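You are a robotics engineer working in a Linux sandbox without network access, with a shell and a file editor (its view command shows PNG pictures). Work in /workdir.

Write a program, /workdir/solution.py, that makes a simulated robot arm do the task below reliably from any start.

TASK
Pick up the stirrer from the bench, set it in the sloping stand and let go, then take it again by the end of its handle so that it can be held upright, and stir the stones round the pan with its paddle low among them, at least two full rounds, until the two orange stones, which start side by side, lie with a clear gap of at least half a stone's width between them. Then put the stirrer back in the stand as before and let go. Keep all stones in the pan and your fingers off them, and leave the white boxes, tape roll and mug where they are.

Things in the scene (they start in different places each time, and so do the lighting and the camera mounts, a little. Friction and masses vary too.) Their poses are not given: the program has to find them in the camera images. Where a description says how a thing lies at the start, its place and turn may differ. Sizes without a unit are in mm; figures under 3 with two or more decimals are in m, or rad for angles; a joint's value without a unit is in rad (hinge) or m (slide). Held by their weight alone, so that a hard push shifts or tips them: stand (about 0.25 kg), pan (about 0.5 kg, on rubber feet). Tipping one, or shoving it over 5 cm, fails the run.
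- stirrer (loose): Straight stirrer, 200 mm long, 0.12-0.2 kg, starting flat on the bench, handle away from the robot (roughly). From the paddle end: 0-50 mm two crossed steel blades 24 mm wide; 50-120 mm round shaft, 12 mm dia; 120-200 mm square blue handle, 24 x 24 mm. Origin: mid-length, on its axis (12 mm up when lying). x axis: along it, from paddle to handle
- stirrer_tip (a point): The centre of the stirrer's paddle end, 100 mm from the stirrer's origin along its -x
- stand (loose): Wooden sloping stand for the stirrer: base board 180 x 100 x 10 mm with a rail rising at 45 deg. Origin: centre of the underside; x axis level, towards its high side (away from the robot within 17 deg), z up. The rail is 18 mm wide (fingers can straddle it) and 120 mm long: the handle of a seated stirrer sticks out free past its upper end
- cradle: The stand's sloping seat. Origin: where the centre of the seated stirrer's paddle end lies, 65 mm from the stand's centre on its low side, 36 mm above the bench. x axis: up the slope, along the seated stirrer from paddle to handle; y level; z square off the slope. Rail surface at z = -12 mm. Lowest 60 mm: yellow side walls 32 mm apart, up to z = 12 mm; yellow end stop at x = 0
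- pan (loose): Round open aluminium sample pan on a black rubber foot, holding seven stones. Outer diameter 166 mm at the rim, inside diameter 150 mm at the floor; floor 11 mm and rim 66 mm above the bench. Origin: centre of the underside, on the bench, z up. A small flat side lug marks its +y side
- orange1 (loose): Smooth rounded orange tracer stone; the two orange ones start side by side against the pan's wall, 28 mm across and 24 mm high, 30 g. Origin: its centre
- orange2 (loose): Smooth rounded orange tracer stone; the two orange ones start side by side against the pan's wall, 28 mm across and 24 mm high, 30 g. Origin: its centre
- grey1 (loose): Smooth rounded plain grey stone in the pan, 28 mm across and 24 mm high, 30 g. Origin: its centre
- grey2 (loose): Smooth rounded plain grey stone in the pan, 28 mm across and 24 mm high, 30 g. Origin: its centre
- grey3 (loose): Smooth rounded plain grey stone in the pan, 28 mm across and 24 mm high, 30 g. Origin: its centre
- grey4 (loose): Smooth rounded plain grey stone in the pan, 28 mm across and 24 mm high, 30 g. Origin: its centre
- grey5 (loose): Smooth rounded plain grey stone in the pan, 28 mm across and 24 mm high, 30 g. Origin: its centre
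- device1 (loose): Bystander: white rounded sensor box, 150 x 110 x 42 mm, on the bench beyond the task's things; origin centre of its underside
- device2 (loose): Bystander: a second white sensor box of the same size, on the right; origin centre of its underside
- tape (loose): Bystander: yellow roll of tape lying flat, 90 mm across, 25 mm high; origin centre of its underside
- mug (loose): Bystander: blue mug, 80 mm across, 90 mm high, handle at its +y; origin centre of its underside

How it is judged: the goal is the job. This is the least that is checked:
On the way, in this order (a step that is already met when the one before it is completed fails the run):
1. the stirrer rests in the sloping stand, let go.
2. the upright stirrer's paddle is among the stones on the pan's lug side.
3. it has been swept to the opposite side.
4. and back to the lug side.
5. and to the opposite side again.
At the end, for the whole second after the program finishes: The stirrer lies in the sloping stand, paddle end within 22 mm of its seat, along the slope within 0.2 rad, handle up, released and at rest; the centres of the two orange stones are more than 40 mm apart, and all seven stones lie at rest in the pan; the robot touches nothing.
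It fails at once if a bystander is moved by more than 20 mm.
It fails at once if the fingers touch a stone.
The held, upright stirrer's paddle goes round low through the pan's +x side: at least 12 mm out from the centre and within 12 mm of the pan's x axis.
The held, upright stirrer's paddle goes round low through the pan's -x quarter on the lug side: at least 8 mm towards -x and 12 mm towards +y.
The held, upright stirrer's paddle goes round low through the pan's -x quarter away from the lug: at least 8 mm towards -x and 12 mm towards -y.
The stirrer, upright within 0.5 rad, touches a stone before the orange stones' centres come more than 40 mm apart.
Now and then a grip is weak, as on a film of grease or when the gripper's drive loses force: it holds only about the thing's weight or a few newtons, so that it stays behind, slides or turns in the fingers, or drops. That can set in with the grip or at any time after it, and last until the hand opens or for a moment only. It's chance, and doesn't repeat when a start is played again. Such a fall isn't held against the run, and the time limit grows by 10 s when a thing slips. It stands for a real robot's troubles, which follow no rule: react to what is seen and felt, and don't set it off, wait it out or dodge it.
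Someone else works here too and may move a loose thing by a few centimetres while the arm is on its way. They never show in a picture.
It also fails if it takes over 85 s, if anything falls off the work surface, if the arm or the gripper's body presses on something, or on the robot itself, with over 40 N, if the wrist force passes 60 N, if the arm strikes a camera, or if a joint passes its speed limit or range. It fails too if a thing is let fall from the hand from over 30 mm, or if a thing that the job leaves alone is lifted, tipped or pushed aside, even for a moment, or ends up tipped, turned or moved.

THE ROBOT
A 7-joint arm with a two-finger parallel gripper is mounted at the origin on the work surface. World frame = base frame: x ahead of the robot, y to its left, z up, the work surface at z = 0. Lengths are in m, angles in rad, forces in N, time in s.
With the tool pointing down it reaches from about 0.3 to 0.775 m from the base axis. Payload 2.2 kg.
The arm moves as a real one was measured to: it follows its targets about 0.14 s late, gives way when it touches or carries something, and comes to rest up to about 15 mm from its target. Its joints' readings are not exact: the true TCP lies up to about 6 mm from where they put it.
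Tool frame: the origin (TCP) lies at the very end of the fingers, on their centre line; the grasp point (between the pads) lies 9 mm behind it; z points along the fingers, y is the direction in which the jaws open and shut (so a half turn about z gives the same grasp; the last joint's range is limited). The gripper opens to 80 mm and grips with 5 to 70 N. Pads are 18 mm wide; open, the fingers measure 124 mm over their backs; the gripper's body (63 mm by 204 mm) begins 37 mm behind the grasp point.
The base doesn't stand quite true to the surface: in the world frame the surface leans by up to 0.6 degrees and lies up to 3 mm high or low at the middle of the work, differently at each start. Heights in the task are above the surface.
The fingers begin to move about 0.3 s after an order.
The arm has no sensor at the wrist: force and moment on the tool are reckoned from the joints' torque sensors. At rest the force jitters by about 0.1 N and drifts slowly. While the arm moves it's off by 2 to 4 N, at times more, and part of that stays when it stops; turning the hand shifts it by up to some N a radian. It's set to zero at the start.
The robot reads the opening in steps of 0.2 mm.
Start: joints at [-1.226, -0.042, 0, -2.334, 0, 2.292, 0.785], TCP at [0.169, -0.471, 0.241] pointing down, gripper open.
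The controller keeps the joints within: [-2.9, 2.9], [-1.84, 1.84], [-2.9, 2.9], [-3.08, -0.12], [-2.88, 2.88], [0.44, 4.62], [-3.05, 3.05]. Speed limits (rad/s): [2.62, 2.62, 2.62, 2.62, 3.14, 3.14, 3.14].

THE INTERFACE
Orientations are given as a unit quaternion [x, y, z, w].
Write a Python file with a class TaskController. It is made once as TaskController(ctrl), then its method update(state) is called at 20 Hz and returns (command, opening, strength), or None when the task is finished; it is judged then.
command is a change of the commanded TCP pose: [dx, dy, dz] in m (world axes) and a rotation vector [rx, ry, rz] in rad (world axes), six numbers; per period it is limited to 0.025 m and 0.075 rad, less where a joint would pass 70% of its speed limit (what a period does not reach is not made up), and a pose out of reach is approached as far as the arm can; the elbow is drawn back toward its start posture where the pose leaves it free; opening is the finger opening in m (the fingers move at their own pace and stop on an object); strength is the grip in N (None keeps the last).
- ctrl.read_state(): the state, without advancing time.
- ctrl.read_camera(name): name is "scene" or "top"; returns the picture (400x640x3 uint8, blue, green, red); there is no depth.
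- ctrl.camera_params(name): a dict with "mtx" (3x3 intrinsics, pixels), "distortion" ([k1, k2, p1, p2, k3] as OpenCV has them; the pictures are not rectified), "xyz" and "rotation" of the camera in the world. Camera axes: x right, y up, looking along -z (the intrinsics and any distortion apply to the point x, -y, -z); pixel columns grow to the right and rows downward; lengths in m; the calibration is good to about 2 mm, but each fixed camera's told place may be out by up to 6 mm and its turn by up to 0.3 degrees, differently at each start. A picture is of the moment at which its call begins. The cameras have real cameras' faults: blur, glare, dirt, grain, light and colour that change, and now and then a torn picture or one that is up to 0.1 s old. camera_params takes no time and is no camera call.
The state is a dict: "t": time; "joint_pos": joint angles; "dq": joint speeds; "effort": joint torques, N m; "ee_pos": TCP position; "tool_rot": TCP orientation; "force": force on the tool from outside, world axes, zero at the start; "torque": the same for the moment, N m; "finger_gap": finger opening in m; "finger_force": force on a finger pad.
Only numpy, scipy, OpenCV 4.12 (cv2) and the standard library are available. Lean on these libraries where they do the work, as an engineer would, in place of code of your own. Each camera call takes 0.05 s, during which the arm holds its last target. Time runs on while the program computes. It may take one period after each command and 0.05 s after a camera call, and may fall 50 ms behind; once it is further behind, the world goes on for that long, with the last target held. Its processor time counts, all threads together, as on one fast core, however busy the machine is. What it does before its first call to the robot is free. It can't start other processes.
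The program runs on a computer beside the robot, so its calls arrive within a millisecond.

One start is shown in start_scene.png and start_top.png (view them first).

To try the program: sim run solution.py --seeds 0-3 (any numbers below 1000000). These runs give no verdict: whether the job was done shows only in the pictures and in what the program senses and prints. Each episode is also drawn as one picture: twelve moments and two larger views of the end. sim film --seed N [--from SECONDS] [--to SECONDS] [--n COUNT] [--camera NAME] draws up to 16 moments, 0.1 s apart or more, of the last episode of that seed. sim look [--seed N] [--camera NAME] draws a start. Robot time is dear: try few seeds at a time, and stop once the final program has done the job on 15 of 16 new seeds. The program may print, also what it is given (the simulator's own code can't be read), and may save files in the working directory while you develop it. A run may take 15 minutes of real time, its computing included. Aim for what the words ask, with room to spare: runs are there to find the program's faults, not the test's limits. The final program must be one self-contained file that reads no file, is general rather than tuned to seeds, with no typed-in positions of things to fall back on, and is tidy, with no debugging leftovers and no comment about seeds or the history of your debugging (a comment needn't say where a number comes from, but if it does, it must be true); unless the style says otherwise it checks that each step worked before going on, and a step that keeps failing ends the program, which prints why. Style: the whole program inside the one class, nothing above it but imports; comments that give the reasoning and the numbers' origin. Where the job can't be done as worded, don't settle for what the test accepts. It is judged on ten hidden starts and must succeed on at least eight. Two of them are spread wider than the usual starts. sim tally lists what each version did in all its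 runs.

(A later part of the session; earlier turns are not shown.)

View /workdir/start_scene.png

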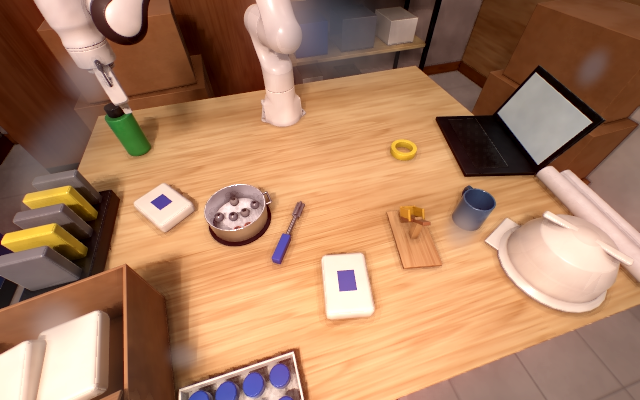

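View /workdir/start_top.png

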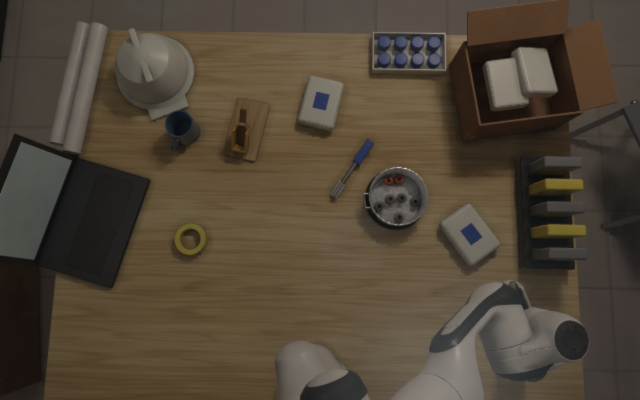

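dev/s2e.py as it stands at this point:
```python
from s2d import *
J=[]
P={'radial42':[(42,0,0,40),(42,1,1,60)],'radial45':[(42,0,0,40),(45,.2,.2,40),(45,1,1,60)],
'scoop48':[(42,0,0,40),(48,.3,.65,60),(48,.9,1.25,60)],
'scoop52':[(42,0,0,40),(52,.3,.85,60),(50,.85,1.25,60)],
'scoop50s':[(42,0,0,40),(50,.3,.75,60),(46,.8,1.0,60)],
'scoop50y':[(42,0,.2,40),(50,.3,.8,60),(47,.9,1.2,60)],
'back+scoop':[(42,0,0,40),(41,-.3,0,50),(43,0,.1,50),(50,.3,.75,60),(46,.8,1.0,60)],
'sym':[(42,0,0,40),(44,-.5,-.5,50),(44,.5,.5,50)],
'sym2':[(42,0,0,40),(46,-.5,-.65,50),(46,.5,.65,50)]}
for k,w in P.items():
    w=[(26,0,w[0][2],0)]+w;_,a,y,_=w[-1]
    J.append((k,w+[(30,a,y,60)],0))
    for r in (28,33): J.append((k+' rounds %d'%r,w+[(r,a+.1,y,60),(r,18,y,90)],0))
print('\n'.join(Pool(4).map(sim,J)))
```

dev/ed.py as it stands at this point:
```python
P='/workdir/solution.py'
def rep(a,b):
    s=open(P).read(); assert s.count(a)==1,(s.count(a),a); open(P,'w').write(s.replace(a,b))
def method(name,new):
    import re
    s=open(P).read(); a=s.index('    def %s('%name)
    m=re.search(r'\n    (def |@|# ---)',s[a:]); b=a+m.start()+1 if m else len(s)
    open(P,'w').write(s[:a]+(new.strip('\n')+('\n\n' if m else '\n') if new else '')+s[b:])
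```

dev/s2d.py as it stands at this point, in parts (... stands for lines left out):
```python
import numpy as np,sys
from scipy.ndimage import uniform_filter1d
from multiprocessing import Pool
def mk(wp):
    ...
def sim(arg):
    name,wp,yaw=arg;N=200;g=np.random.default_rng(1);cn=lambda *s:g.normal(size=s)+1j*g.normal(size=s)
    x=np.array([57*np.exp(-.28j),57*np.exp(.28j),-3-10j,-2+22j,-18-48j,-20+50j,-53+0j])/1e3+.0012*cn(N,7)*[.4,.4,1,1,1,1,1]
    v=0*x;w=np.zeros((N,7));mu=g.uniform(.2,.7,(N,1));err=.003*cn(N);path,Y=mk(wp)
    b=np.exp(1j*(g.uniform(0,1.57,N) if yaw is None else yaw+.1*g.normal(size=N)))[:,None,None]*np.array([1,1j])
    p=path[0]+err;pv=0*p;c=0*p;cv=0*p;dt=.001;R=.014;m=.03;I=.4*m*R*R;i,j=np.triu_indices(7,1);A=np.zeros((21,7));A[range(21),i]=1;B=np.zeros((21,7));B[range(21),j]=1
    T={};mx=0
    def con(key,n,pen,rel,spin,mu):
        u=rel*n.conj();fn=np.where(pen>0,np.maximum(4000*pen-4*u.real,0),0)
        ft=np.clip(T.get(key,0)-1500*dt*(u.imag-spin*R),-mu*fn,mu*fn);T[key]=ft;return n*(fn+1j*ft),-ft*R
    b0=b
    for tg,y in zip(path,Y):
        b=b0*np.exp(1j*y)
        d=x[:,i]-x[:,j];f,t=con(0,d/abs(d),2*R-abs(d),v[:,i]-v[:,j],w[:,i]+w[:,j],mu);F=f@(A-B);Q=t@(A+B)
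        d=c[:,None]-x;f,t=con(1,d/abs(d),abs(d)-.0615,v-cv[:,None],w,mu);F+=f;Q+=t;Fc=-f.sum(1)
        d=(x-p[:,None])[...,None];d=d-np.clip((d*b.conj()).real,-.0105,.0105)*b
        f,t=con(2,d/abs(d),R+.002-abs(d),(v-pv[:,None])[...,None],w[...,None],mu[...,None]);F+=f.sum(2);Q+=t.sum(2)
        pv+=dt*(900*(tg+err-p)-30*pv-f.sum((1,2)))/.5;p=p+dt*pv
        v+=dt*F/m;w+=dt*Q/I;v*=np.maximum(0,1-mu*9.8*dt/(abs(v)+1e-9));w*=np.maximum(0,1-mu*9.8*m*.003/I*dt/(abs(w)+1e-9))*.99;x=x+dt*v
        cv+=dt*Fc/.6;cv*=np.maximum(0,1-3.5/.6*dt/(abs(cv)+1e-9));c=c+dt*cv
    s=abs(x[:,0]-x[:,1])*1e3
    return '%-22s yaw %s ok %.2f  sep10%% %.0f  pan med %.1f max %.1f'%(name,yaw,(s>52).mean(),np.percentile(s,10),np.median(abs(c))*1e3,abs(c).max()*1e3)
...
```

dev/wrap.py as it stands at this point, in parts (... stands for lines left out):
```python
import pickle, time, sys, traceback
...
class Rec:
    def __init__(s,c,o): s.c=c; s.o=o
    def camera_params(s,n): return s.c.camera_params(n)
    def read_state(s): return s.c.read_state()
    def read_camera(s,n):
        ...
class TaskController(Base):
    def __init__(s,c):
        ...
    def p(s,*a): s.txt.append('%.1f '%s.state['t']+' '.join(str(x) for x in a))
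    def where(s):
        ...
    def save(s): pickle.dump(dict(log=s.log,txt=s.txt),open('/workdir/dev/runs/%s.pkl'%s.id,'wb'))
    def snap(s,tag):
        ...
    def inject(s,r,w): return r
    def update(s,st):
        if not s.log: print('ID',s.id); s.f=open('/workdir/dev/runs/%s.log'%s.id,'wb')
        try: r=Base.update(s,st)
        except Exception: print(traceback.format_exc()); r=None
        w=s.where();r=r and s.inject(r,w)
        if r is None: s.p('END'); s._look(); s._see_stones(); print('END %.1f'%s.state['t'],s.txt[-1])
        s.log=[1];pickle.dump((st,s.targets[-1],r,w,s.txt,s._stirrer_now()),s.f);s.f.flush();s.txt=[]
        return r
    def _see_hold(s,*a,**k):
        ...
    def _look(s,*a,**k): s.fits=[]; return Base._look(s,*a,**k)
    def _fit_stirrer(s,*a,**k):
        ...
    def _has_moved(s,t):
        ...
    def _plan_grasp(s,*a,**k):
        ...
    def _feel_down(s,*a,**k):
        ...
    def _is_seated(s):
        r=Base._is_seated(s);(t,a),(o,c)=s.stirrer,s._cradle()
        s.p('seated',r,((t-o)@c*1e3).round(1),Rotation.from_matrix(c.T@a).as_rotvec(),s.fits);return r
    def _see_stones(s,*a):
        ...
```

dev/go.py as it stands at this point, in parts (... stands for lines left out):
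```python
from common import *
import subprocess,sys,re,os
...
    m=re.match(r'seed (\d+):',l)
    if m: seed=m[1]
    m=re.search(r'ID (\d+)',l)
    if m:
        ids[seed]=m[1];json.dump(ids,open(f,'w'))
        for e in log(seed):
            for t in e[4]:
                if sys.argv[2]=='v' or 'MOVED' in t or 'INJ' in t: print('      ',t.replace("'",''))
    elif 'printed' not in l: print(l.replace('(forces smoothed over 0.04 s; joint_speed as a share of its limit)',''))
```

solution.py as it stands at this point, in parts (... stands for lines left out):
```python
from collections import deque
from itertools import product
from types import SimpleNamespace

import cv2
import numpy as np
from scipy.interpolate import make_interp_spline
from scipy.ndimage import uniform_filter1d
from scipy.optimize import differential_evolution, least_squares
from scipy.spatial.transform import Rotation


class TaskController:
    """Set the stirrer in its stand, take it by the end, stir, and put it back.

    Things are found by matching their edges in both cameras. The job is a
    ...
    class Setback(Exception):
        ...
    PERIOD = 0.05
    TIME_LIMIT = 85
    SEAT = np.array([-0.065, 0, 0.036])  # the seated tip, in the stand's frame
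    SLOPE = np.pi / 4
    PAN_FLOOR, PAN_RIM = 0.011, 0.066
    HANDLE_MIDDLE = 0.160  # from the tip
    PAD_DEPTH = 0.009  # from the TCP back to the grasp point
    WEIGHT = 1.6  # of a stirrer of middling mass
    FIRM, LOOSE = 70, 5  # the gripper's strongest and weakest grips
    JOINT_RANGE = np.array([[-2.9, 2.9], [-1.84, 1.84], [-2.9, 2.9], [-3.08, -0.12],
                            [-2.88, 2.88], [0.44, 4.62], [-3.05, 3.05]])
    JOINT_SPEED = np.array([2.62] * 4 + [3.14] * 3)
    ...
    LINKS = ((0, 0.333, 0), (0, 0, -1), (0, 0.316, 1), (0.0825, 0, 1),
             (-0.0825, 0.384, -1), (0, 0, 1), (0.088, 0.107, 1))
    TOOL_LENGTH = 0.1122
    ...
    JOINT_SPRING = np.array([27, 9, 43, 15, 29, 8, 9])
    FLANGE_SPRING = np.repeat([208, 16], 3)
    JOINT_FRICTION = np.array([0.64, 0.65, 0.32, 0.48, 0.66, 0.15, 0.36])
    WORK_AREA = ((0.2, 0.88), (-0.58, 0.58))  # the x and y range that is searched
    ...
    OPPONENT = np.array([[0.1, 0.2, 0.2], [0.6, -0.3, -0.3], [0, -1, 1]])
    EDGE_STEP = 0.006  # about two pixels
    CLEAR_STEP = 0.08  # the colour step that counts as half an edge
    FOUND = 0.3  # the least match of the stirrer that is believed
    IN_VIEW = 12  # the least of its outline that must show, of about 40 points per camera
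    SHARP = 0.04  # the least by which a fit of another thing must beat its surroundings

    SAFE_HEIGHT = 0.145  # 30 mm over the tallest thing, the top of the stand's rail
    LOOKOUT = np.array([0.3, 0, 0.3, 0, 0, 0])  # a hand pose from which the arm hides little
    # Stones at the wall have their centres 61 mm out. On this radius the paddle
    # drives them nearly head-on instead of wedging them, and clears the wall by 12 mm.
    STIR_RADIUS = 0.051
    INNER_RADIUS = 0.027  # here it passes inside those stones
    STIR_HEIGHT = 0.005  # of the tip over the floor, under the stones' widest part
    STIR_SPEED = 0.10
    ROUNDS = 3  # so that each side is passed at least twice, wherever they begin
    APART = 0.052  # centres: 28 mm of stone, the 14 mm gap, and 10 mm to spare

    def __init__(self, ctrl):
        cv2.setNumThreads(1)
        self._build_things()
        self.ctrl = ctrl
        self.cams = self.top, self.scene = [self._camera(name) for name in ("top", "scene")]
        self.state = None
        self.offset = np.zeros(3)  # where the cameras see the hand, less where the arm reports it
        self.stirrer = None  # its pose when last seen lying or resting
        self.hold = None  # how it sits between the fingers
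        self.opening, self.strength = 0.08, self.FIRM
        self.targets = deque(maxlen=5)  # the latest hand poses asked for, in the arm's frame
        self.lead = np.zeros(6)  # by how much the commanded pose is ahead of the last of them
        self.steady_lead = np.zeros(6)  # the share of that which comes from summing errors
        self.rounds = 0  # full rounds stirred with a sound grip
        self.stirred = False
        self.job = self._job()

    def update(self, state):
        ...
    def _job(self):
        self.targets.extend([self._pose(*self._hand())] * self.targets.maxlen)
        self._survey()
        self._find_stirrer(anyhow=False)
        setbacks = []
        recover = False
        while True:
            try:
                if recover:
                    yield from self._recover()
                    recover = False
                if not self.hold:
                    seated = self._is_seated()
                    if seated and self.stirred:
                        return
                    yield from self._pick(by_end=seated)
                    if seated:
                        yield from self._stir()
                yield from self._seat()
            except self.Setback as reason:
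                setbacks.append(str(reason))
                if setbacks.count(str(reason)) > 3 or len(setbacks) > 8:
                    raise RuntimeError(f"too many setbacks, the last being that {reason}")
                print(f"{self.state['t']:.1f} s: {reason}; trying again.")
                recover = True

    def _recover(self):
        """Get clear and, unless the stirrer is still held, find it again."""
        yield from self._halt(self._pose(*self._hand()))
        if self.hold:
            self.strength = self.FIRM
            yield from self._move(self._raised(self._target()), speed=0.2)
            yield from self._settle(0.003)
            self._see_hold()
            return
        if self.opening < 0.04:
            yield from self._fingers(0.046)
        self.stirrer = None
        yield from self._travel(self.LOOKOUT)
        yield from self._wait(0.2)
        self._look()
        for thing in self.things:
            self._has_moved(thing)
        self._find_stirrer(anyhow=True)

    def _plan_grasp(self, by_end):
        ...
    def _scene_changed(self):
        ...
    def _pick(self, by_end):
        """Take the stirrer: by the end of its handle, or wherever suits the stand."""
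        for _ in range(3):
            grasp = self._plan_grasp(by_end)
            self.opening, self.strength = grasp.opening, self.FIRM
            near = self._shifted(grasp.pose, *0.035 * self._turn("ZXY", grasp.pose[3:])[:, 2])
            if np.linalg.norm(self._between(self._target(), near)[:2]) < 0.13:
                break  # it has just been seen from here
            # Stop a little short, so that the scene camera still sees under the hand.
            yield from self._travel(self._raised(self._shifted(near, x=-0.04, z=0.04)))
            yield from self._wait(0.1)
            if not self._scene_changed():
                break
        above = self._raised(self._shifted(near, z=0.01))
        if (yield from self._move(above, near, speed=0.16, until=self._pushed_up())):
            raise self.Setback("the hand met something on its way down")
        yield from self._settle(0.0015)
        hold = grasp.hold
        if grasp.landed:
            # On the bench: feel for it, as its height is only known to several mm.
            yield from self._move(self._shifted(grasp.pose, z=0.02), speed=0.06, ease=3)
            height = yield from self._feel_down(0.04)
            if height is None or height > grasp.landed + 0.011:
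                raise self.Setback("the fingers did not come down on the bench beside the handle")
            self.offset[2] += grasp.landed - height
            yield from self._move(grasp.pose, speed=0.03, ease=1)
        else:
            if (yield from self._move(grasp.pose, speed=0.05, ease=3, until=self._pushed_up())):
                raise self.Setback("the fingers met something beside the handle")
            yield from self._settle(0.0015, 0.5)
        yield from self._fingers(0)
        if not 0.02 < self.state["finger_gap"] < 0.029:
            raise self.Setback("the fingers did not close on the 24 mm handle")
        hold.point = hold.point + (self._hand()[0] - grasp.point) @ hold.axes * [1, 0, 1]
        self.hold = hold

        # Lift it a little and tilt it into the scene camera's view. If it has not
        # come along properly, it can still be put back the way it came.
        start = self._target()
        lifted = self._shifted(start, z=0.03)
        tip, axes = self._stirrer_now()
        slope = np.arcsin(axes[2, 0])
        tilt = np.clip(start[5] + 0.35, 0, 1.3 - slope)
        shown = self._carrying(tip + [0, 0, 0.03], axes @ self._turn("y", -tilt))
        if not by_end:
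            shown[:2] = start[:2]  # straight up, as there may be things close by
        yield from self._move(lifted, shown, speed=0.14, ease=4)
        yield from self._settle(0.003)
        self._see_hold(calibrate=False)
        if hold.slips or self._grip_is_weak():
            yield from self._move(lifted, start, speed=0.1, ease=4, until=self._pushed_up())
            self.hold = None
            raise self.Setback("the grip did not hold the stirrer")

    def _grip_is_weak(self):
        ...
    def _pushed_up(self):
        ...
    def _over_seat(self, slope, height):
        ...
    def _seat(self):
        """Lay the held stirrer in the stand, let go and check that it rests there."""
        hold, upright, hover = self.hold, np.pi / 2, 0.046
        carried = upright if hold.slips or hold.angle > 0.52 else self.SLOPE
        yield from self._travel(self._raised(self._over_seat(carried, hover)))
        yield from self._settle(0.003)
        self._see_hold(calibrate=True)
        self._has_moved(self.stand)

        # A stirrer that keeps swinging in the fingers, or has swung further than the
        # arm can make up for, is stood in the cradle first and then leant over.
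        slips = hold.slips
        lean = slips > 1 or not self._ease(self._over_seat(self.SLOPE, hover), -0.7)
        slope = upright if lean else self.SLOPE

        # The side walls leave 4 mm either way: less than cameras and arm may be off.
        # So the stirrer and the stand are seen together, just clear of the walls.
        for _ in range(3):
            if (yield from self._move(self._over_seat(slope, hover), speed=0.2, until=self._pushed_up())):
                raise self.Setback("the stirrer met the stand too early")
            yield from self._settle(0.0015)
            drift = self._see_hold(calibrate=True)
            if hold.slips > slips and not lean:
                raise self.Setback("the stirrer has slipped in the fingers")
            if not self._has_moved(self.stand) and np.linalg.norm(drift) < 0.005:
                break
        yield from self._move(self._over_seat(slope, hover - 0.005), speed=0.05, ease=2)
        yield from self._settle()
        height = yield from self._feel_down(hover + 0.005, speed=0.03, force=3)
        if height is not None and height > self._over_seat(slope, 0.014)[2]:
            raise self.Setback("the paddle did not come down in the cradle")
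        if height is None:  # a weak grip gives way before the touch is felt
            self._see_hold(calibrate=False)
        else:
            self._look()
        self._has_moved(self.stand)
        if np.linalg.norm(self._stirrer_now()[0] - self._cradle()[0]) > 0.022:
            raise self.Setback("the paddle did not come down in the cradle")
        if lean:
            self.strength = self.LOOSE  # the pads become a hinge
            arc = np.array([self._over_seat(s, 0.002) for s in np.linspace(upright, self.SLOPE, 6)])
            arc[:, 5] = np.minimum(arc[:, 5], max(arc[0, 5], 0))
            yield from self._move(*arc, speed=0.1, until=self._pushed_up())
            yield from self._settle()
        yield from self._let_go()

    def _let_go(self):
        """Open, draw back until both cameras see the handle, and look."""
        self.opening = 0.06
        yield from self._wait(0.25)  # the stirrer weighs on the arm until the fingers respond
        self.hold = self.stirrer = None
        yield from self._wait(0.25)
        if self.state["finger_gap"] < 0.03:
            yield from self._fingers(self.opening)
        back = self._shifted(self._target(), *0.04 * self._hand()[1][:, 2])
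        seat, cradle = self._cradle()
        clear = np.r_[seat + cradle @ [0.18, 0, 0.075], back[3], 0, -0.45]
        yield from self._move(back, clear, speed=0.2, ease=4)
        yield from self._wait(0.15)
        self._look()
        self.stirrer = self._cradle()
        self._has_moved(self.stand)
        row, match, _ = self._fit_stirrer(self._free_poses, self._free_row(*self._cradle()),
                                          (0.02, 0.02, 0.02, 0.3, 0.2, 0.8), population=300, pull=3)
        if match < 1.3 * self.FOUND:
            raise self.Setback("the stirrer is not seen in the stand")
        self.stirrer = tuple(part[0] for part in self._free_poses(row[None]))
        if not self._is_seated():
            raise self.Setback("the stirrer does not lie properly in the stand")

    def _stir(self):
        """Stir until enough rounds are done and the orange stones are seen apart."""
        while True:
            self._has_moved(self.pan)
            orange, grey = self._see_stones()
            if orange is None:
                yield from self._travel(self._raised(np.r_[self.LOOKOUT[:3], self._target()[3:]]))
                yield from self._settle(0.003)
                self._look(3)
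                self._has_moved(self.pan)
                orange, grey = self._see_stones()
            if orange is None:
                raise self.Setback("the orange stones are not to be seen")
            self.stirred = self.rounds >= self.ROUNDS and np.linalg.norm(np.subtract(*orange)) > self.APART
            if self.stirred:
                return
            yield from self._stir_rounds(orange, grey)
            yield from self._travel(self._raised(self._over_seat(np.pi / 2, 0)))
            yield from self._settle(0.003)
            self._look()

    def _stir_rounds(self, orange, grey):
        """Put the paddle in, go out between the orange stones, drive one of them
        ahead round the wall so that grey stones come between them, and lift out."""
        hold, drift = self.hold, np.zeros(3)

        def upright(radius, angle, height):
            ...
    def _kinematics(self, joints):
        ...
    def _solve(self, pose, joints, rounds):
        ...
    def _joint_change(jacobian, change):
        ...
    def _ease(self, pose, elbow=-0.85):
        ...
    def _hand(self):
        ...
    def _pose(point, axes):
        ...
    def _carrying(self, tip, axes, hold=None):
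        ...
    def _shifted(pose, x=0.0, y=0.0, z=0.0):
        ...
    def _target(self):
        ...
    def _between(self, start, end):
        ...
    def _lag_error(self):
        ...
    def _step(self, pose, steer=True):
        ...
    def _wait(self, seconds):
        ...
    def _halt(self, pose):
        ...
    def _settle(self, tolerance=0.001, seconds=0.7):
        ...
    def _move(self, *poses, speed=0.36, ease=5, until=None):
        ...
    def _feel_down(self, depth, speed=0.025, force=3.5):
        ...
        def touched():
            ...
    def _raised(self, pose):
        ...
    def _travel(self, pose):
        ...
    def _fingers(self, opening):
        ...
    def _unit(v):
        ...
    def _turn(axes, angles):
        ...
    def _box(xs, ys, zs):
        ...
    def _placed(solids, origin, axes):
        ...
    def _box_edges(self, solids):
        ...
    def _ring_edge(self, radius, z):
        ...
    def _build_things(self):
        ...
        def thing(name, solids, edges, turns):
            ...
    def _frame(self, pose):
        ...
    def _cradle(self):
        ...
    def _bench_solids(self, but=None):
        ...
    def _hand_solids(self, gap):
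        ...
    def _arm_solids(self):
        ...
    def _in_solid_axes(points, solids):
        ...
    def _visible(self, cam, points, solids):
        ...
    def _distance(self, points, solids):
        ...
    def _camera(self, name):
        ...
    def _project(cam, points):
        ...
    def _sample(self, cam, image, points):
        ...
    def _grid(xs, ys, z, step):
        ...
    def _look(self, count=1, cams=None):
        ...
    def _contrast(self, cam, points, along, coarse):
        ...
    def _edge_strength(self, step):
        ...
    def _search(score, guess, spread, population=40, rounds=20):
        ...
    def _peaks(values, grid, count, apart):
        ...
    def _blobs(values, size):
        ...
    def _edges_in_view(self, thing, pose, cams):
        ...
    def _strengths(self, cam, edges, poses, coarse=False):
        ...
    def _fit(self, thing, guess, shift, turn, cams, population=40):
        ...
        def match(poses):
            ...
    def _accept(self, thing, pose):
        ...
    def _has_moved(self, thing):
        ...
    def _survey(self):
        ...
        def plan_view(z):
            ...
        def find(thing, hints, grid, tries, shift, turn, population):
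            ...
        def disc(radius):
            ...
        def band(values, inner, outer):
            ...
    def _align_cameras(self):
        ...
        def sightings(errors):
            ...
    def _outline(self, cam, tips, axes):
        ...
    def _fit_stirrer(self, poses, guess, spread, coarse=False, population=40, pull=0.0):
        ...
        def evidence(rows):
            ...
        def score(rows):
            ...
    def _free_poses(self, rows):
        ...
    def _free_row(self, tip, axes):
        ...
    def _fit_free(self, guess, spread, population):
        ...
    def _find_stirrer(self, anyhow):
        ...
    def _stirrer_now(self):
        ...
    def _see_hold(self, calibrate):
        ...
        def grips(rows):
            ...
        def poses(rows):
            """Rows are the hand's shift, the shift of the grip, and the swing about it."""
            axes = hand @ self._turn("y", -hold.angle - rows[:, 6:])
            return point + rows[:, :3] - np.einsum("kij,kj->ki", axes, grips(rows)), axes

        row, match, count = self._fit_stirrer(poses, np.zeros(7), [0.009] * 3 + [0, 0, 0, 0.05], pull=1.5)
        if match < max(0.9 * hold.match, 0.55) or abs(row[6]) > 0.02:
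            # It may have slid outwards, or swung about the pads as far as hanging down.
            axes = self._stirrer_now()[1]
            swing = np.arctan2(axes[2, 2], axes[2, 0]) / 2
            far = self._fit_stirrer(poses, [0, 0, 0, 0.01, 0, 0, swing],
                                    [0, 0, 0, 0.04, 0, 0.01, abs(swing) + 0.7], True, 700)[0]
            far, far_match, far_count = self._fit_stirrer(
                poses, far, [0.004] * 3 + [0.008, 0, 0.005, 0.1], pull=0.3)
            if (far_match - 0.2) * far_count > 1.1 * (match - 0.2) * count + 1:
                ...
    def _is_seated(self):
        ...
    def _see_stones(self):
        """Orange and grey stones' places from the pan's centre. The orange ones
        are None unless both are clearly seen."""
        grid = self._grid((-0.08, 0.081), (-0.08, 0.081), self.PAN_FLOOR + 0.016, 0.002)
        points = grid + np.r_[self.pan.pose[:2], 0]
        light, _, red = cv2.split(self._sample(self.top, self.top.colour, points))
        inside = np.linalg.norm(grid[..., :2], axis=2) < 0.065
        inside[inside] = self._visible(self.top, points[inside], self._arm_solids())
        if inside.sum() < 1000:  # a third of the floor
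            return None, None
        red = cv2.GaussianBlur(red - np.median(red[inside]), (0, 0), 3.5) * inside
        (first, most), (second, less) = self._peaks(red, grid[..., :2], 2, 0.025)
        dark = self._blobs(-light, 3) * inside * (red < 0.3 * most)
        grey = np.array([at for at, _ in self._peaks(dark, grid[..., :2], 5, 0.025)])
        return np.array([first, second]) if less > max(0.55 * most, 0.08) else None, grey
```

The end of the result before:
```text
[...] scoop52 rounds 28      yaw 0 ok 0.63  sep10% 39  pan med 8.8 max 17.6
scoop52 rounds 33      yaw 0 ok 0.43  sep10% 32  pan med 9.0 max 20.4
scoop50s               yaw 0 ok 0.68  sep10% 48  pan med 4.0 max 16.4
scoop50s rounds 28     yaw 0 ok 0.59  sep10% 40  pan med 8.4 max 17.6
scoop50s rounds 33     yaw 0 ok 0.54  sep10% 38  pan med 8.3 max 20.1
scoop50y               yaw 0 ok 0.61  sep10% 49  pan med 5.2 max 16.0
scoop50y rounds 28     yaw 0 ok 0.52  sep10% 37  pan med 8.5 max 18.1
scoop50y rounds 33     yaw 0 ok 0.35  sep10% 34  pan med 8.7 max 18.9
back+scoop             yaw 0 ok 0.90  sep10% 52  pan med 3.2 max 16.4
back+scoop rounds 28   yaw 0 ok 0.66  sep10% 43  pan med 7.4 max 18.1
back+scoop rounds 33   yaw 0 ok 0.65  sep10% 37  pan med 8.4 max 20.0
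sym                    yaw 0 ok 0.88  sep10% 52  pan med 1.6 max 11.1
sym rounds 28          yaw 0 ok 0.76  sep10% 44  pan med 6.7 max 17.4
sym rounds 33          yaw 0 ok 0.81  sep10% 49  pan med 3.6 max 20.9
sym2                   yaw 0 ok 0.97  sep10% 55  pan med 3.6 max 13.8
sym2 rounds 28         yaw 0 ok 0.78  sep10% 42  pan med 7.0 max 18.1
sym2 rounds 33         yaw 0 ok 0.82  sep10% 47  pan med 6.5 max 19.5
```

```bash
cd /workdir/dev; sed -i 's/        b=b0\*np.exp(1j\*y)/        b=b0*np.exp(1j*y)\n        if y>.005 and mx==0: mx=1;e1=err+c\n        if mx: err=err+(e1-err)*.005/' s2d.py; cat > s2e.py <<'E'
from s2d import *
J=[]
for R in (44,47,50,53):
  for a in (.55,.75):
    w=[(26,0,0,0),(42,0,0,40),(R,-.25,0,40),(R,-a,0,60),(R,a,0,60)]
    J.append(('%d %.2f'%(R,a),w+[(30,a,0,60)],0))
    for r in (28,33): J.append(('  rounds %d'%r,w+[(r+5,a,0,60),(r,a+.3,.01,60),(r,18,.01,90)],0))
print('\n'.join(Pool(4).map(sim,J)))
E
OMP_NUM_THREADS=1 python3 s2e.py
```

```text
44 0.55                yaw 0 ok 0.77  sep10% 50  pan med 1.6 max 9.3
  rounds 28            yaw 0 ok 0.73  sep10% 44  pan med 5.5 max 21.2
  rounds 33            yaw 0 ok 0.34  sep10% 28  pan med 4.6 max 21.4
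44 0.75                yaw 0 ok 0.93  sep10% 54  pan med 2.4 max 10.5
  rounds 28            yaw 0 ok 0.76  sep10% 42  pan med 5.9 max 21.7
  rounds 33            yaw 0 ok 0.38  sep10% 28  pan med 5.0 max 17.8
47 0.55                yaw 0 ok 0.93  sep10% 53  pan med 4.6 max 12.5
  rounds 28            yaw 0 ok 0.85  sep10% 46  pan med 6.9 max 24.1
  rounds 33            yaw 0 ok 0.38  sep10% 28  pan med 5.2 max 23.5
47 0.75                yaw 0 ok 0.98  sep10% 57  pan med 5.6 max 14.2
  rounds 28            yaw 0 ok 0.90  sep10% 53  pan med 7.7 max 24.6
  rounds 33            yaw 0 ok 0.42  sep10% 28  pan med 5.9 max 20.0
50 0.55                yaw 0 ok 0.98  sep10% 58  pan med 8.0 max 16.0
  rounds 28            yaw 0 ok 0.89  sep10% 50  pan med 8.2 max 27.0
  rounds 33            yaw 0 ok 0.55  sep10% 29  pan med 6.5 max 20.9
50 0.75                yaw 0 ok 0.99  sep10% 63  pan med 9.1 max 17.8
  rounds 28            yaw 0 ok 0.95  sep10% 58  pan med 9.7 max 26.2
  rounds 33            yaw 0 ok 0.72  sep10% 31  pan med 8.1 max 27.7
53 0.55                yaw 0 ok 0.99  sep10% 62  pan med 11.3 max 19.5
  rounds 28            yaw 0 ok 0.94  sep10% 56  pan med 10.2 max 29.5
  rounds 33            yaw 0 ok 0.77  sep10% 36  pan med 10.5 max 36.6
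53 0.75                yaw 0 ok 1.00  sep10% 68  pan med 12.5 max 21.4
  rounds 28            yaw 0 ok 0.98  sep10% 64  pan med 11.7 max 28.5
  rounds 33            yaw 0 ok 0.78  sep10% 38  pan med 11.8 max 32.6
```

```bash
cd /workdir/dev; python3 - <<'E'
from ed import *
s=open(P).read();a=s.index('    # Stones at the wall have');b=s.index('    APART =')
open(P,'w').write(s[:a]+'''    # Stones at the wall fill the ring from 47 to 75 mm, and the blades reach 12 mm.
    # The rounds just brush them: further out they wedge, and the light pan slides.
    STIR_RADIUS = 0.033
    # (radius, angle from the gap): out between the orange stones, then along the wall
    # with each in turn. Beyond 45 degrees the crossed blades only push at the wall.
    PARTING = ((0.028, 0), (0.042, 0), (0.05, -0.25), (0.05, -0.5), (0.05, -0.75),
               (0.05, -0.25), (0.05, 0.25), (0.05, 0.5), (0.05, 0.75), (0.038, 0.75))
    STIR_HEIGHT = 0.005  # of the tip over the floor, under the stones' widest part
    ROUNDS = 3  # so that each side is passed at least twice, wherever they begin
'''+s[b:])
rep("    APART = 0.052  # centres: 28 mm of stone, the 14 mm gap, and 10 mm to spare","    APART = 0.045  # centres: 28 mm of stone, the 14 mm gap, and a pixel's worth of doubt")
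rep('''                    if seated and self.stirred:
                        return
''','''                    if seated and self.stirred:
                        # A fall of the stirrer may have moved the stones since.
                        self.stirred = (yield from self._inspect_pan())[0] > self.APART - 0.002
                        if self.stirred:
                            return
''')
rep('''        if self.opening < 0.04:
            yield from self._fingers(0.046)
        self.stirrer = None
''','''        self.stirrer = None
        if self.opening < 0.04:
            yield from self._fingers(0.046)
            seat, cradle = self._cradle()
            if np.linalg.norm(self._hand()[0] - seat - cradle @ [0.18, 0, 0.03]) < 0.07:
                with suppress(self.Setback):  # it has probably stayed in the stand
                    return (yield from self._step_back())
''')
rep("from itertools","from contextlib import suppress\nfrom itertools")
rep('''        """Open, draw back until both cameras see the handle, and look."""
''','')
rep('''            yield from self._fingers(self.opening)
        back =''','''            yield from self._fingers(self.opening)

    def _step_back(self):
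        """Draw back from the stand until both cameras see the handle, and check it."""
        back =''')
rep("        yield from self._let_go()\n","        yield from self._let_go()\n        yield from self._step_back()\n")
rep("self._feel_down(hover + 0.005,","self._feel_down(hover + 0.01,")
rep('''        yield from self._move(lifted, shown, speed=0.14, ease=4)
        yield from self._settle(0.003)
        self._see_hold(calibrate=False)
        if hold.slips or self._grip_is_weak():
            yield from self._move(lifted, start, speed=0.1, ease=4, until=self._pushed_up())
            self.hold = None
            raise self.Setback("the grip did not hold the stirrer")
''','''        for _ in range(3):
            if not (yield from self._move(lifted, shown, speed=0.14, ease=4, until=self._grip_is_weak)):
                yield from self._settle(0.003)
                self._see_hold(calibrate=False)
                if not self.hold.slips:
                    return
            barely_moved = self._hand()[0][2] < start[2] + 0.012
            way_back = [start] if barely_moved else [lifted, start]
            yield from self._move(*way_back, speed=0.1, ease=2, until=self._pushed_up())
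            if not barely_moved:
                break
            yield from self._regrip()
        self.hold = None
        raise self.Setback("the grip did not hold the stirrer")

    def _regrip(self):
        """Renew a failed grip while the stirrer rests on something. The fingers are
        off it for only a third of a second, so that it stays as it is."""
        self.opening = 0.05
        yield from self._wait(0.15)
        yield from self._fingers(0)
''')
rep('''        self.hold = hold

        # Lift it a little and tilt it into the scene camera's view. If it has not
        # come along properly, it can still be put back the way it came.
''','''        self.hold = hold
        yield from self._lift(by_end)

    def _lift(self, from_stand):
        """Lift the stirrer a little and tilt it into the scene camera's view. If it
        does not come along properly, it can still be put back the way it came."""
''')
rep("        if not by_end:\n            shown","        if not from_stand:\n            shown")
rep("            if (far_match - 0.2) * far_count > 1.1 * (match - 0.2) * count + 1:","            if far_match > match + 0.05 and (far_match - 0.2) * far_count > (match - 0.2) * count + 1:")
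method('_stir','''
    def _inspect_pan(self):
        """The distance between the orange stones, and the orange and grey stones' places."""
        self._has_moved(self.pan)
        orange, grey = self._see_stones()
        if orange is None:  # the arm may be in the way
            yield from self._travel(self._raised(np.r_[self.LOOKOUT[:3], self._target()[3:]]))
            yield from self._settle(0.003)
            self._look(3)
            self._has_moved(self.pan)
            orange, grey = self._see_stones()
        if orange is None:
            raise self.Setback("the orange stones are not to be seen")
        return np.linalg.norm(orange[0] - orange[1]), orange, grey

    def _stir(self):
        """Stir until the rounds are done and the orange stones are seen to lie apart."""
        for spell in range(4):
            distance, orange, grey = yield from self._inspect_pan()
            # Ask for more than is needed while there is time for another spell.
            spare = 0.007 * (spell < 2 and self.state["t"] < self.TIME_LIMIT - 35)
            self.stirred = self.rounds >= self.ROUNDS and distance > self.APART + spare
            if self.stirred:
                return
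            if spell < 3:
                yield from self._stir_spell(orange, grey)
                yield from self._travel(self._raised(self._over_seat(np.pi / 2, 0)))
                yield from self._settle(0.003)
                self._look()
        yield from self._seat()
        raise RuntimeError("the orange stones would not come apart")
''')
method('_stir_rounds','''
    def _in_pan(self, radius, angle, height):
        """The hand pose that holds the stirrer upright, its tip `height` over the floor."""
        across = radius * np.array([np.cos(angle), np.sin(angle)])
        tip = np.r_[self.pan.pose[:2] + across, self.PAN_FLOOR + height]
        return self._carrying(tip - self.pan_drift, self._turn("ZY", [self.pan_yaw, -np.pi / 2]))

    def _stir_spell(self, orange, grey):
        """Put the paddle in, stir out between the orange stones, and go round."""
        gap = np.arctan2(*orange.mean(0)[::-1])

        # One blade should point into the gap, which leaves a choice of quarter turns.
        merits = {}
        for quarter, miss in product(range(-2, 2), (0, -0.2, 0.2)):
            self.pan_yaw = gap % (np.pi / 2) + quarter * np.pi / 2 + miss
            ease = self._ease(self._in_pan(0, 0, 0))
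            merits[self.pan_yaw] = 15 * min(ease, 0.12) - abs(miss) - 0.3 * self.pan_yaw ** 2
        self.pan_yaw = max(merits, key=merits.get)

        # Go in where there is no stone, nor a grey one on the way to the gap.
        spots = self._grid((-0.04, 0.041), (-0.04, 0.041), 0, 0.002).reshape(-1, 3)[:, :2]
        spots = spots[np.linalg.norm(spots, axis=1) < 0.04]
        ways = np.linspace(spots, self.PARTING[0][0] * self._unit(orange.mean(0)), 8)
        free = KDTree(np.r_[orange, grey]).query(spots)[0].clip(0, 0.03)
        free += 0.3 * KDTree(grey).query(ways)[0].min(0).clip(0, 0.026)
        entry = spots[np.argmax(free - 0.05 * np.linalg.norm(ways[-1] - spots, axis=1))]
        radius, angle = np.linalg.norm(entry), np.arctan2(entry[1], entry[0])
        yield from self._dip(radius, angle)

        at_wall = np.linalg.norm(orange, axis=1).min() > 0.047
        if at_wall and np.linalg.norm(orange[0] - orange[1]) < 0.06:
            way = np.array(self.PARTING) + [0, gap]
            yield from self._sweep(way, 0.055)
            radius, angle = way[-1]
        else:  # another round moves those that are away from the wall
            self.rounds = min(self.rounds, self.ROUNDS - 1)
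        while self.rounds < self.ROUNDS:
            # Check at a different place each time, or a paddle that trails would look right.
            angles = angle + np.linspace(0, 1.5 * np.pi, 32)[1:]
            radii = np.interp(angles, [angle, angle + 0.4], [radius, self.STIR_RADIUS])
            sound = yield from self._sweep(np.c_[radii, angles], 0.1)
            self.rounds = self.rounds + 0.75 if sound else max(self.rounds - 0.75, 0)
            radius, angle = radii[-1], angles[-1]
        # Back off first, so that no stone is pinched and lifted along.
        yield from self._move(self._in_pan(radius - 0.005, angle - 0.1, self.STIR_HEIGHT),
                              self._in_pan(radius - 0.005, angle - 0.1, 0.03), speed=0.08, ease=2)

    def _dip(self, radius, angle):
        """Bring the paddle down to the pan's floor, whose height is found by touch."""
        yield from self._travel(self._in_pan(radius, angle, 0.075))
        for _ in range(3):
            yield from self._settle(0.002)
            slips = self.hold.slips
            self.pan_drift = self._see_hold(calibrate=False)
            if not self._has_moved(self.pan) and self.hold.slips == slips:
                break
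            if not 0.45 < self.hold.angle < 1.7:
                raise self.Setback("the stirrer has turned too far in the fingers")
            yield from self._move(self._in_pan(radius, angle, 0.075))
        yield from self._move(self._in_pan(radius, angle, 0.034), speed=0.12, ease=3)
        for _ in range(3):
            floor = self._in_pan(radius, angle, 0)[2]
            height = yield from self._feel_down(self._target()[2] - floor + 0.018, speed=0.03)
            if height is None:  # the stirrer has slid up in a weak grip instead
                yield from self._regrip()
                self._see_hold(calibrate=False)
            elif height > floor + 0.012:  # on a stone: wipe off it towards the middle
                radius -= 0.012
                yield from self._move(self._in_pan(radius, angle, height - floor), speed=0.04, ease=2)
            else:
                self.pan_drift[2] -= height - floor
                yield from self._move(self._in_pan(radius, angle, self.STIR_HEIGHT), speed=0.04, ease=1)
                return
        raise self.Setback("the paddle did not come down on the pan's floor")

    def _sweep(self, way, speed):
        """Stir along rows of (radius, angle). Returns whether the grip stayed sound;
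        if not, the stirrer has been stood on the floor and gripped afresh."""
        hold, slips = self.hold, self.hold.slips
        weak = yield from self._move(*[self._in_pan(*at, self.STIR_HEIGHT) for at in way],
                                     speed=speed, ease=2, until=self._grip_is_weak)
        yield from self._settle(0.003, 0.3)
        self._see_hold(calibrate=False)
        self._has_moved(self.pan)
        if not weak and hold.slips == slips:
            return True
        hold.slips = slips + 1
        tip, axes = self._stirrer_now()
        if hold.slips > 3 or axes[2, 0] < np.cos(0.4):
            raise self.Setback("the grip is too weak for stirring")
        x, y = (tip + self.pan_drift - self.pan.pose)[:2]
        at = min(np.hypot(x, y), 0.055), np.arctan2(y, x)
        yield from self._move(self._in_pan(*at, 0), speed=0.05, ease=2, until=self._pushed_up())
        yield from self._regrip()
        self._see_hold(calibrate=False)
        yield from self._move(self._in_pan(*at, self.STIR_HEIGHT), speed=0.04, ease=1)
        return False
''')
rep("from scipy.spatial.transform","from scipy.spatial import KDTree\nfrom scipy.spatial.transform")
rep("        self.rounds = 0  # full rounds","        self.pan_drift = np.zeros(3)  # what self.offset lacks at the pan\n        self.pan_yaw = 0.0  # the way the hand faces there\n        self.rounds = 0  # rounds")
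rep('''        inside = np.linalg.norm(grid[..., :2], axis=2) < 0.065
        inside[inside] = self._visible(self.top, points[inside], self._arm_solids())
        if inside.sum() < 1000:  # a third of the floor
            return None, None
''','''        inside = np.linalg.norm(grid[..., :2], axis=2) < 0.065
        if self._visible(self.top, points[inside][::7], self._arm_solids()).mean() < 0.95:
            return None, None
''')
rep("less > max(0.55 * most, 0.08)","less > max(0.4 * most, 0.06)")
w=open('wrap.py').read()
w+='''    def _regrip(s):
        s.p('INJ regrip',s.where());yield from Base._regrip(s);s.p('INJ regripped',s.state['finger_force'],s.state['finger_gap'])
    def _survey(s):
        Base._survey(s);s.p0=[t.pose.copy() for t in s.things]
'''
w=w.replace("s._see_stones(); print('END %.1f'%s.state['t'],s.txt[-1])","[Base._has_moved(s,t) for t in s.things]; s._see_stones(); print('END',s.txt[-1],'| moved',[round(1e3*np.linalg.norm((t.pose-p)[:2])) for t,p in zip(s.things,s.p0)],'|',getattr(s,'last',''))")
w=w.replace("as_rotvec(),s.fits);return r","as_rotvec(),s.fits);s.last=s.txt[-1][:70];return r")
open('wrap.py','w').write(w)
E
sed -i "s/ or 'MOVED' in t//" go.py; python3 go.py 3-6 v | cut -c1-170
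```

```text
seed 3: ran (78.17 s, 4.67 s of it while the program computed)
  peaks : {'wrist_N': 10.52, 'joint_speed': 0.51}; upsets: ['stirrer was moved 25 mm at 3.0 s']
       0.3 seated False [-131.7 -200.8   97.7] [0.006 0.785 0.015] [0.63/84, 0.55/84, 0.27/89, 0.24/55]
       0.3 grasp [0.513 0.096 0.012 0.066 0.    0.25 ] 0.136 ang 0.25 0.06 cost 0.0 [0.63/84, 0.55/84, 0.27/89, 0.24/55]
       4.0 grasp [0.5   0.118 0.012 0.056 0.    0.25 ] 0.136 ang 0.25 0.06 cost 0.0 [0.02/41, 0.34/84, 0.54/38]
       7.2 felt 0.0105 None
       9.6 hold drift [-1.  -3.9 -0.1] slips 0 pt [135.9   0.   -1. ] ang 0.260 fits [0.53/27, 0.38/73, 0.52/29] off [0.  0.  0.5]
       11.3 hold drift [ 1.6 -1.1 -3.7] slips 0 pt [137.5   0.   -4.7] ang 0.260 fits [0.63/40] off [ 1.6 -1.1 -3.2]
       12.7 hold drift [ 0.  -2.1  0.9] slips 0 pt [137.4   0.   -3.8] ang 0.265 fits [0.57/36] off [ 1.7 -3.1 -2.3]
       15.2 felt 0.1274 [0.531 0.297 0.033]
       15.3 MOVED stand [4.  0.3 0.4]
       16.9 seated True [-1.2  3.6 -0.5] [-0.017  0.008 -0.028] [0.55/43]
       16.9 seated True [-1.2  3.6 -0.5] [-0.017  0.008 -0.028] [0.55/43]
       16.9 grasp [0.662 0.302 0.162 0.018 0.    0.273] 0.182 ang 1.05 0.06 cost 0.1 [0.55/43]
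       25.9 MOVED stand [13.9  7.1 -0. ]
       25.9 seated False [-2.   2.   2.4] [ 0.107  0.112 -0.146] [0.50/45]
       28.0 seated False [ 4.   3.6 13.1] [-0.12   0.19  -0.156] [0.40/87, 0.28/47, 0.27/89, 0.25/55, 0.63/79, 0.54/76, 0.48/74, 0.40/72]
       28.0 grasp [ 0.665  0.288  0.133 -0.143  0.    -0.45 ] 0.152 ang 0.14 0.06 cost 0.5 [0.40/87, 0.28/47, 0.27/89, 0.25/55, 0.63/79, 0.54/76, 0.48/74, 0.40/72]
       34.8 hold drift [-0.8 -1.4 -1.2] slips 0 pt [152.8   0.    1.3] ang 0.146 fits [0.55/27, 0.44/78, 0.56/27] off [ 1.7 -3.1 -2.3]
       36.2 hold drift [ 2.7 -1.5  2.1] slips 0 pt [156.4   0.    1.4] ang 0.146 fits [0.55/44] off [ 4.4 -4.6 -0.2]
       37.6 hold drift [-0.8  1.1  0.6] slips 0 pt [157.5   0.    2.3] ang 0.140 fits [0.49/42, 0.41/80, 0.55/38] off [ 3.6 -3.5  0.4]
       40.0 felt 0.1475 [0.548 0.304 0.034]
       41.6 seated True [ 1.2  3.5 -1.2] [-0.055  0.013 -0.018] [0.57/43]
       41.6 seated True [ 1.2  3.5 -1.2] [-0.055  0.013 -0.018] [0.57/43]
       41.6 grasp [0.679 0.311 0.163 0.032 0.    0.177] 0.182 ang 0.95 0.06 cost 0.2 [0.57/43]
       47.5 hold drift [-2.6 -1.5  2. ] slips 0 pt [181.5   0.   -0.4] ang 0.940 fits [0.53/32, 0.39/73, 0.54/31] off [ 3.6 -3.5  0.4]
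       47.5 orange ([[-18.0, -52.0], [-40.0, -40.0]], 25)
       51.1 hold drift [-7.2  4.6  4.9] slips 0 pt [181.5   0.   -0.4] ang 0.939 fits [0.54/33, 0.37/65, 0.46/42] off [ 3.6 -3.5  0.4]
       53.2 felt 0.1853 [ 0.551 -0.256  0.004]
       56.4 hold drift [-3.6  5.1  5.3] slips 0 pt [181.5   0.   -0.4] ang 0.938 fits [0.47/44, 0.43/61, 0.36/38] off [ 3.6 -3.5  0.4]
       58.6 hold drift [-4.3  5.5  7.5] slips 0 pt [181.5   0.   -0.4] ang 0.938 fits [0.46/40, 0.34/63, 0.38/47] off [ 3.6 -3.5  0.4]
       60.8 hold drift [-6.4  5.8  4.2] slips 0 pt [181.5   0.   -0.4] ang 0.941 fits [0.51/32, 0.33/63, 0.42/41] off [ 3.6 -3.5  0.4]
       63.0 hold drift [-5.6  4.   4.9] slips 0 pt [181.5   0.   -0.4] ang 0.927 fits [0.54/31, 0.35/63, 0.47/39] off [ 3.6 -3.5  0.4]
       65.2 hold drift [-4.   3.9  6.7] slips 0 pt [181.5   0.   -0.4] ang 0.931 fits [0.48/46, 0.41/61, 0.34/37] off [ 3.6 -3.5  0.4]
       69.2 orange ([[16.0, -62.0], [-58.0, -24.0]], 83)
       69.4 hold drift [-4.7 -0.6 -0.9] slips 0 pt [177.5   0.    2.3] ang 0.928 fits [0.62/37] off [-1.1 -4.  -0.5]
       71.7 hold drift [ 0.5 -3.5  1.2] slips 0 pt [178.7   0.    2.8] ang 0.945 fits [0.40/25, 0.29/79, 0.43/27] off [-0.5 -7.6  0.7]
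       74.5 felt 0.1635 [0.55  0.303 0.035]
       76.7 seated True [ 1.1  3.8 -0.8] [ 0.152  0.03  -0.028] [0.59/43]
       76.7 seated True [ 1.1  3.8 -0.8] [ 0.152  0.03  -0.028] [0.59/43]
       76.7 orange ([[16.0, -62.0], [-58.0, -24.0]], 83)
       76.7 END
       76.9 orange ([[16.0, -62.0], [-58.0, -24.0]], 83)
    23.2 s: the grip did not hold the stirrer; trying again.
    END 76.9 orange ([[16.0, -62.0], [-58.0, -24.0]], 83) | moved [19, 0, 0, 0, 0] | 76.7 seated True [ 1.1  3.8 -0.8] [ 0.152  0.03  -0.028] ['0.59/43']
seed 4: ran (27.26 s, 2.31 s of it while the program computed)
  peaks : {'wrist_N': 4.81, 'joint_speed': 0.51}
       0.3 seated False [-77.9 286.6  44. ] [0.075 0.783 0.18 ] [0.68/84, 0.63/84, 0.23/85, 0.18/74]
       0.3 grasp [ 0.6   -0.038  0.022 -0.051  0.28   0.25 ] 0.136 ang 0.25 0.06 cost 1.0 [0.68/84, 0.63/84, 0.23/85, 0.18/74]
       6.7 felt 0.0266 None
       9.0 hold drift [-1.3 -0.7  0.8] slips 0 pt [135.6   0.    7.9] ang 0.260 fits [0.51/28, 0.46/69, 0.51/30] off [ 0.   0.  -6.1]
       11.1 hold drift [ 1.7 -5.5 -5.4] slips 0 pt [137.5   0.    4.2] ang 0.219 fits [0.40/42, 0.38/74, 0.33/42] off [  1.7  -5.5 -11.5]
       12.6 hold drift [-4.7  4.   1.5] slips 0 pt [132.7   0.    4.6] ang 0.236 fits [0.46/38, 0.42/73, 0.47/39] off [ -3.   -1.5 -10. ]
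       13.4 hold drift [-1.  -0.2  0.2] slips 0 pt [131.7   0.    4.8] ang 0.241 fits [0.49/40, 0.45/73, 0.47/43] off [-4.  -1.7 -9.8]
       16.1 felt 0.1302 [ 0.481 -0.331  0.033]
       17.8 seated True [ 0.6 -4.5  0.6] [-0.128  0.042  0.01 ] [0.61/40]
       17.8 seated True [ 0.6 -4.5  0.6] [-0.128  0.042  0.01 ] [0.61/40]
       17.8 grasp [ 0.609 -0.365  0.16  -0.23   0.     0.307] 0.182 ang 1.05 0.06 cost 0.1 [0.61/40]
       22.1 INJ regrip 
       22.9 INJ regripped 69.90704655647278 0.023544
       25.9 END
       26.0 orange ([[-38.0, -42.0], [-12.0, -56.0]], 30)
    24.7 s: the stirrer is not seen in the hand; trying again.
    Traceback (most recent call last):
      File "/workdir/dev/trial.py", line 1283, in update
        try: r=Base.update(s,st)
               ~~~~~~~~~~~^^^^^^
      File "/workdir/dev/trial.py", line 100, in update
        return next(self.job, None)
      File "/workdir/dev/trial.py", line 116, in _job
        yield from self._recover()
      File "/workdir/dev/trial.py", line 143, in _recover
        self._see_hold()
        ~~~~~~~~~~~~~~^^
      File "/workdir/dev/trial.py", line 1290, in _see_hold
        try: r=Base._see_hold(s,*a,**k)
               ~~~~~~~~~~~~~~^^^^^^^^^^
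    TypeError: TaskController._see_hold() missing 1 required positional argument: 'calibrate'
    
    END 26.0 orange ([[-38.0, -42.0], [-12.0, -56.0]], 30) | moved [0, 0, 0, 0, 0] | 17.8 seated True [ 0.6 -4.5  0.6] [-0.128  0.042  0.01 ] ['0.61/40']
seed 5: ran (51.28 s, 2.98 s of it while the program computed)
  peaks : {'wrist_N': 7.34, 'joint_speed': 0.52}
       0.3 seated False [-95.9 247.8  62. ] [-0.004  0.785 -0.009] [0.67/83, 0.61/83, 0.31/87, 0.26/61]
       0.3 grasp [ 0.526  0.016  0.012 -0.172  0.     0.25 ] 0.136 ang 0.25 0.06 cost 0.0 [0.67/83, 0.61/83, 0.31/87, 0.26/61]
       7.0 felt 0.012 None
       9.4 hold drift [-1.5 -3.8 -0.8] slips 0 pt [135.5   0.   -0.8] ang 0.258 fits [0.62/26] off [ 0.   0.  -1.1]
       11.3 hold drift [ 1.  -2.5 -4. ] slips 0 pt [136.9   0.   -4.8] ang 0.265 fits [0.63/27] off [ 1.  -2.5 -5.1]
       12.7 hold drift [-0.3  2.4 -0.1] slips 0 pt [136.3   0.   -4.9] ang 0.268 fits [0.66/25] off [ 0.8 -0.1 -5.2]
       15.1 felt 0.125 [ 0.464 -0.224  0.031]
       16.7 seated True [-2.8 -3.3 -0.9] [-0.022  0.032  0.014] [0.67/38]
       16.7 seated True [-2.8 -3.3 -0.9] [-0.022  0.032  0.014] [0.67/38]
       16.7 grasp [ 0.591 -0.246  0.158 -0.144  0.     0.396] 0.182 ang 1.15 0.06 cost 0.0 [0.67/38]
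       22.6 hold drift [-3.5  1.9  3.7] slips 0 pt [182.    0.   -0.6] ang 1.148 fits [0.59/25] off [ 0.8 -0.1 -5.2]
       22.6 orange ([[46.0, 32.0], [26.0, 48.0]], 26)
       25.5 hold drift [ 0.9 -0.2 -2. ] slips 0 pt [182.    0.   -0.6] ang 1.163 fits [0.48/36, 0.43/69, 0.47/39] off [ 0.8 -0.1 -5.2]
       27.9 felt 0.1894 [0.621 0.243 0.007]
       31.0 hold drift [ 0.   0.6 -1.2] slips 0 pt [182.    0.   -0.6] ang 1.182 fits [0.49/35, 0.40/69, 0.42/42] off [ 0.8 -0.1 -5.2]
       31.0 MOVED pan [3.9 0.6 0. ]
       33.2 hold drift [ 1.1  0.4 -2.1] slips 0 pt [182.    0.   -0.6] ang 1.179 fits [0.35/33, 0.31/71, 0.34/48] off [ 0.8 -0.1 -5.2]
       35.4 hold drift [-1.4 -0.5  1.6] slips 0 pt [182.    0.   -0.6] ang 1.195 fits [0.42/33, 0.33/65, 0.40/38] off [ 0.8 -0.1 -5.2]
       37.5 hold drift [-0.5 -0.6 -2.4] slips 0 pt [182.    0.   -0.6] ang 1.185 fits [0.45/34, 0.38/67, 0.41/43] off [ 0.8 -0.1 -5.2]
       39.7 hold drift [-1.8  2.2  1. ] slips 0 pt [182.    0.   -0.6] ang 1.189 fits [0.46/35, 0.41/68, 0.43/39] off [ 0.8 -0.1 -5.2]
       42.6 orange ([[64.0, 10.0], [0.0, 62.0]], 82)
       42.8 hold drift [-4.   2.6 -2. ] slips 0 pt [177.6   0.    0.9] ang 1.154 fits [0.60/36, 0.47/67, 0.62/35] off [-3.2  2.5 -7.1]
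       45.0 hold drift [0. 0. 0.] slips 0 pt [177.6   0.    0.9] ang 1.154 fits [0.68/3] off [-3.2  2.5 -7.1]
       47.4 felt 0.1565 [ 0.463 -0.224  0.031]
       49.8 seated True [-2.3 -1.2 -2.2] [-0.131  0.029  0.014] [0.68/38]
       49.8 seated True [-2.3 -1.2 -2.2] [-0.131  0.029  0.014] [0.68/38]
       49.8 orange ([[64.0, 10.0], [0.0, 62.0]], 82)
       49.8 END
       50.0 orange ([[64.0, 10.0], [0.0, 62.0]], 82)
    END 50.0 orange ([[64.0, 10.0], [0.0, 62.0]], 82) | moved [0, 4, 0, 0, 0] | 49.8 seated True [-2.3 -1.2 -2.2] [-0.131  0.029  0.014] ['0.68/38']
seed 6: ran (50.72 s, 3.37 s of it while the program computed)
  peaks : {'wrist_N': 5.13, 'joint_speed': 0.51}
       0.3 seated False [-49.3 295.2  15.4] [-0.104  0.781 -0.252] [0.66/83, 0.62/83, 0.32/87, 0.35/53]
       0.3 grasp [ 0.526 -0.002  0.022 -0.333  0.28   0.25 ] 0.136 ang 0.25 0.06 cost 1.0 [0.66/83, 0.62/83, 0.32/87, 0.35/53]
       6.7 felt 0.0258 None
       9.0 hold drift [-2.1  0.5  1.1] slips 0 pt [135.7   0.    8.4] ang 0.254 fits [0.51/29, 0.45/70, 0.52/30] off [ 0.   0.  -5.4]
       10.9 hold drift [-5.1 -0.8 -0.8] slips 0 pt [131.1   0.    8.2] ang 0.249 fits [0.47/34, 0.44/66, 0.47/34] off [-5.1 -0.8 -6.2]
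       12.5 hold drift [-0.2  0.3  1.3] slips 0 pt [130.8   0.    9.4] ang 0.255 fits [0.51/34, 0.50/65, 0.52/37] off [-5.3 -0.5 -4.9]
       14.9 felt 0.1339 [ 0.425 -0.256  0.034]
       16.5 seated True [ 1.2 -0.9  0.1] [-0.167  0.036 -0.006] [0.60/39]
       16.5 seated True [ 1.2 -0.9  0.1] [-0.167  0.036 -0.006] [0.60/39]
       16.5 grasp [ 0.557 -0.266  0.161 -0.08  -0.     0.4  ] 0.182 ang 1.15 0.06 cost 0.0 [0.60/39]
       22.4 hold drift [-2.   0.6  2.2] slips 0 pt [182.2   0.   -0.7] ang 1.165 fits [0.41/27, 0.35/64, 0.33/28] off [-5.3 -0.5 -4.9]
       22.4 orange ([[40.0, -40.0], [14.0, -54.0]], 30)
       25.2 hold drift [-1.3  1.7  1.9] slips 0 pt [182.2   0.   -0.7] ang 1.171 fits [0.47/31, 0.34/66, 0.49/31] off [-5.3 -0.5 -4.9]
       27.2 felt 0.1938 [0.611 0.146 0.012]
       30.3 hold drift [ 1.5 -1.3 -2. ] slips 0 pt [182.2   0.   -0.7] ang 1.182 fits [0.32/27, 0.27/58, 0.31/31] off [-5.3 -0.5 -4.9]
       32.6 hold drift [ 1.2 -1.8 -0.2] slips 0 pt [182.2   0.   -0.7] ang 1.172 fits [0.36/30, 0.30/64, 0.32/35] off [-5.3 -0.5 -4.9]
       34.7 hold drift [-1.4  2.9  2.4] slips 0 pt [182.2   0.   -0.7] ang 1.164 fits [0.46/31, 0.32/65, 0.47/30] off [-5.3 -0.5 -4.9]
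       36.9 hold drift [-0.4  3.   2.7] slips 0 pt [182.2   0.   -0.7] ang 1.159 fits [0.45/30, 0.29/66, 0.45/30] off [-5.3 -0.5 -4.9]
       39.0 hold drift [ 1.6  0.2 -0.7] slips 0 pt [182.2   0.   -0.7] ang 1.157 fits [0.32/29, 0.28/58, 0.28/29] off [-5.3 -0.5 -4.9]
       41.8 orange ([[62.0, 2.0], [-12.0, -60.0]], 97)
       42.1 hold drift [ 1.   1.9 -0.1] slips 0 pt [182.7   0.   -1.3] ang 1.155 fits [0.50/36, 0.46/66, 0.52/36] off [-4.4  1.4 -5. ]
       44.4 hold drift [0. 0. 0.] slips 0 pt [182.7   0.   -1.3] ang 1.155 fits [0.60/5] off [-4.4  1.4 -5. ]
       46.9 felt 0.1621 [ 0.427 -0.254  0.034]
       49.2 seated True [ 1.9 -0.5 -0.5] [-0.129  0.036 -0.006] [0.58/39]
       49.2 seated True [ 1.9 -0.5 -0.5] [-0.129  0.036 -0.006] [0.58/39]
       49.2 orange ([[62.0, 4.0], [-10.0, -60.0]], 96)
       49.2 END
       49.4 orange ([[62.0, 2.0], [-12.0, -60.0]], 97)
    END 49.4 orange ([[62.0, 2.0], [-12.0, -60.0]], 97) | moved [0, 0, 0, 0, 0] | 49.2 seated True [ 1.9 -0.5 -0.5] [-0.129  0.036 -0.006] ['0.58/39']
seed 3 drawn, picture: /workdir/pics/film_35_3.png
seed 4 drawn, picture: /workdir/pics/film_35_4.png
seed 5 drawn, picture: /workdir/pics/film_35_5.png
seed 6 drawn, picture: /workdir/pics/film_35_6.png
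4 run
```

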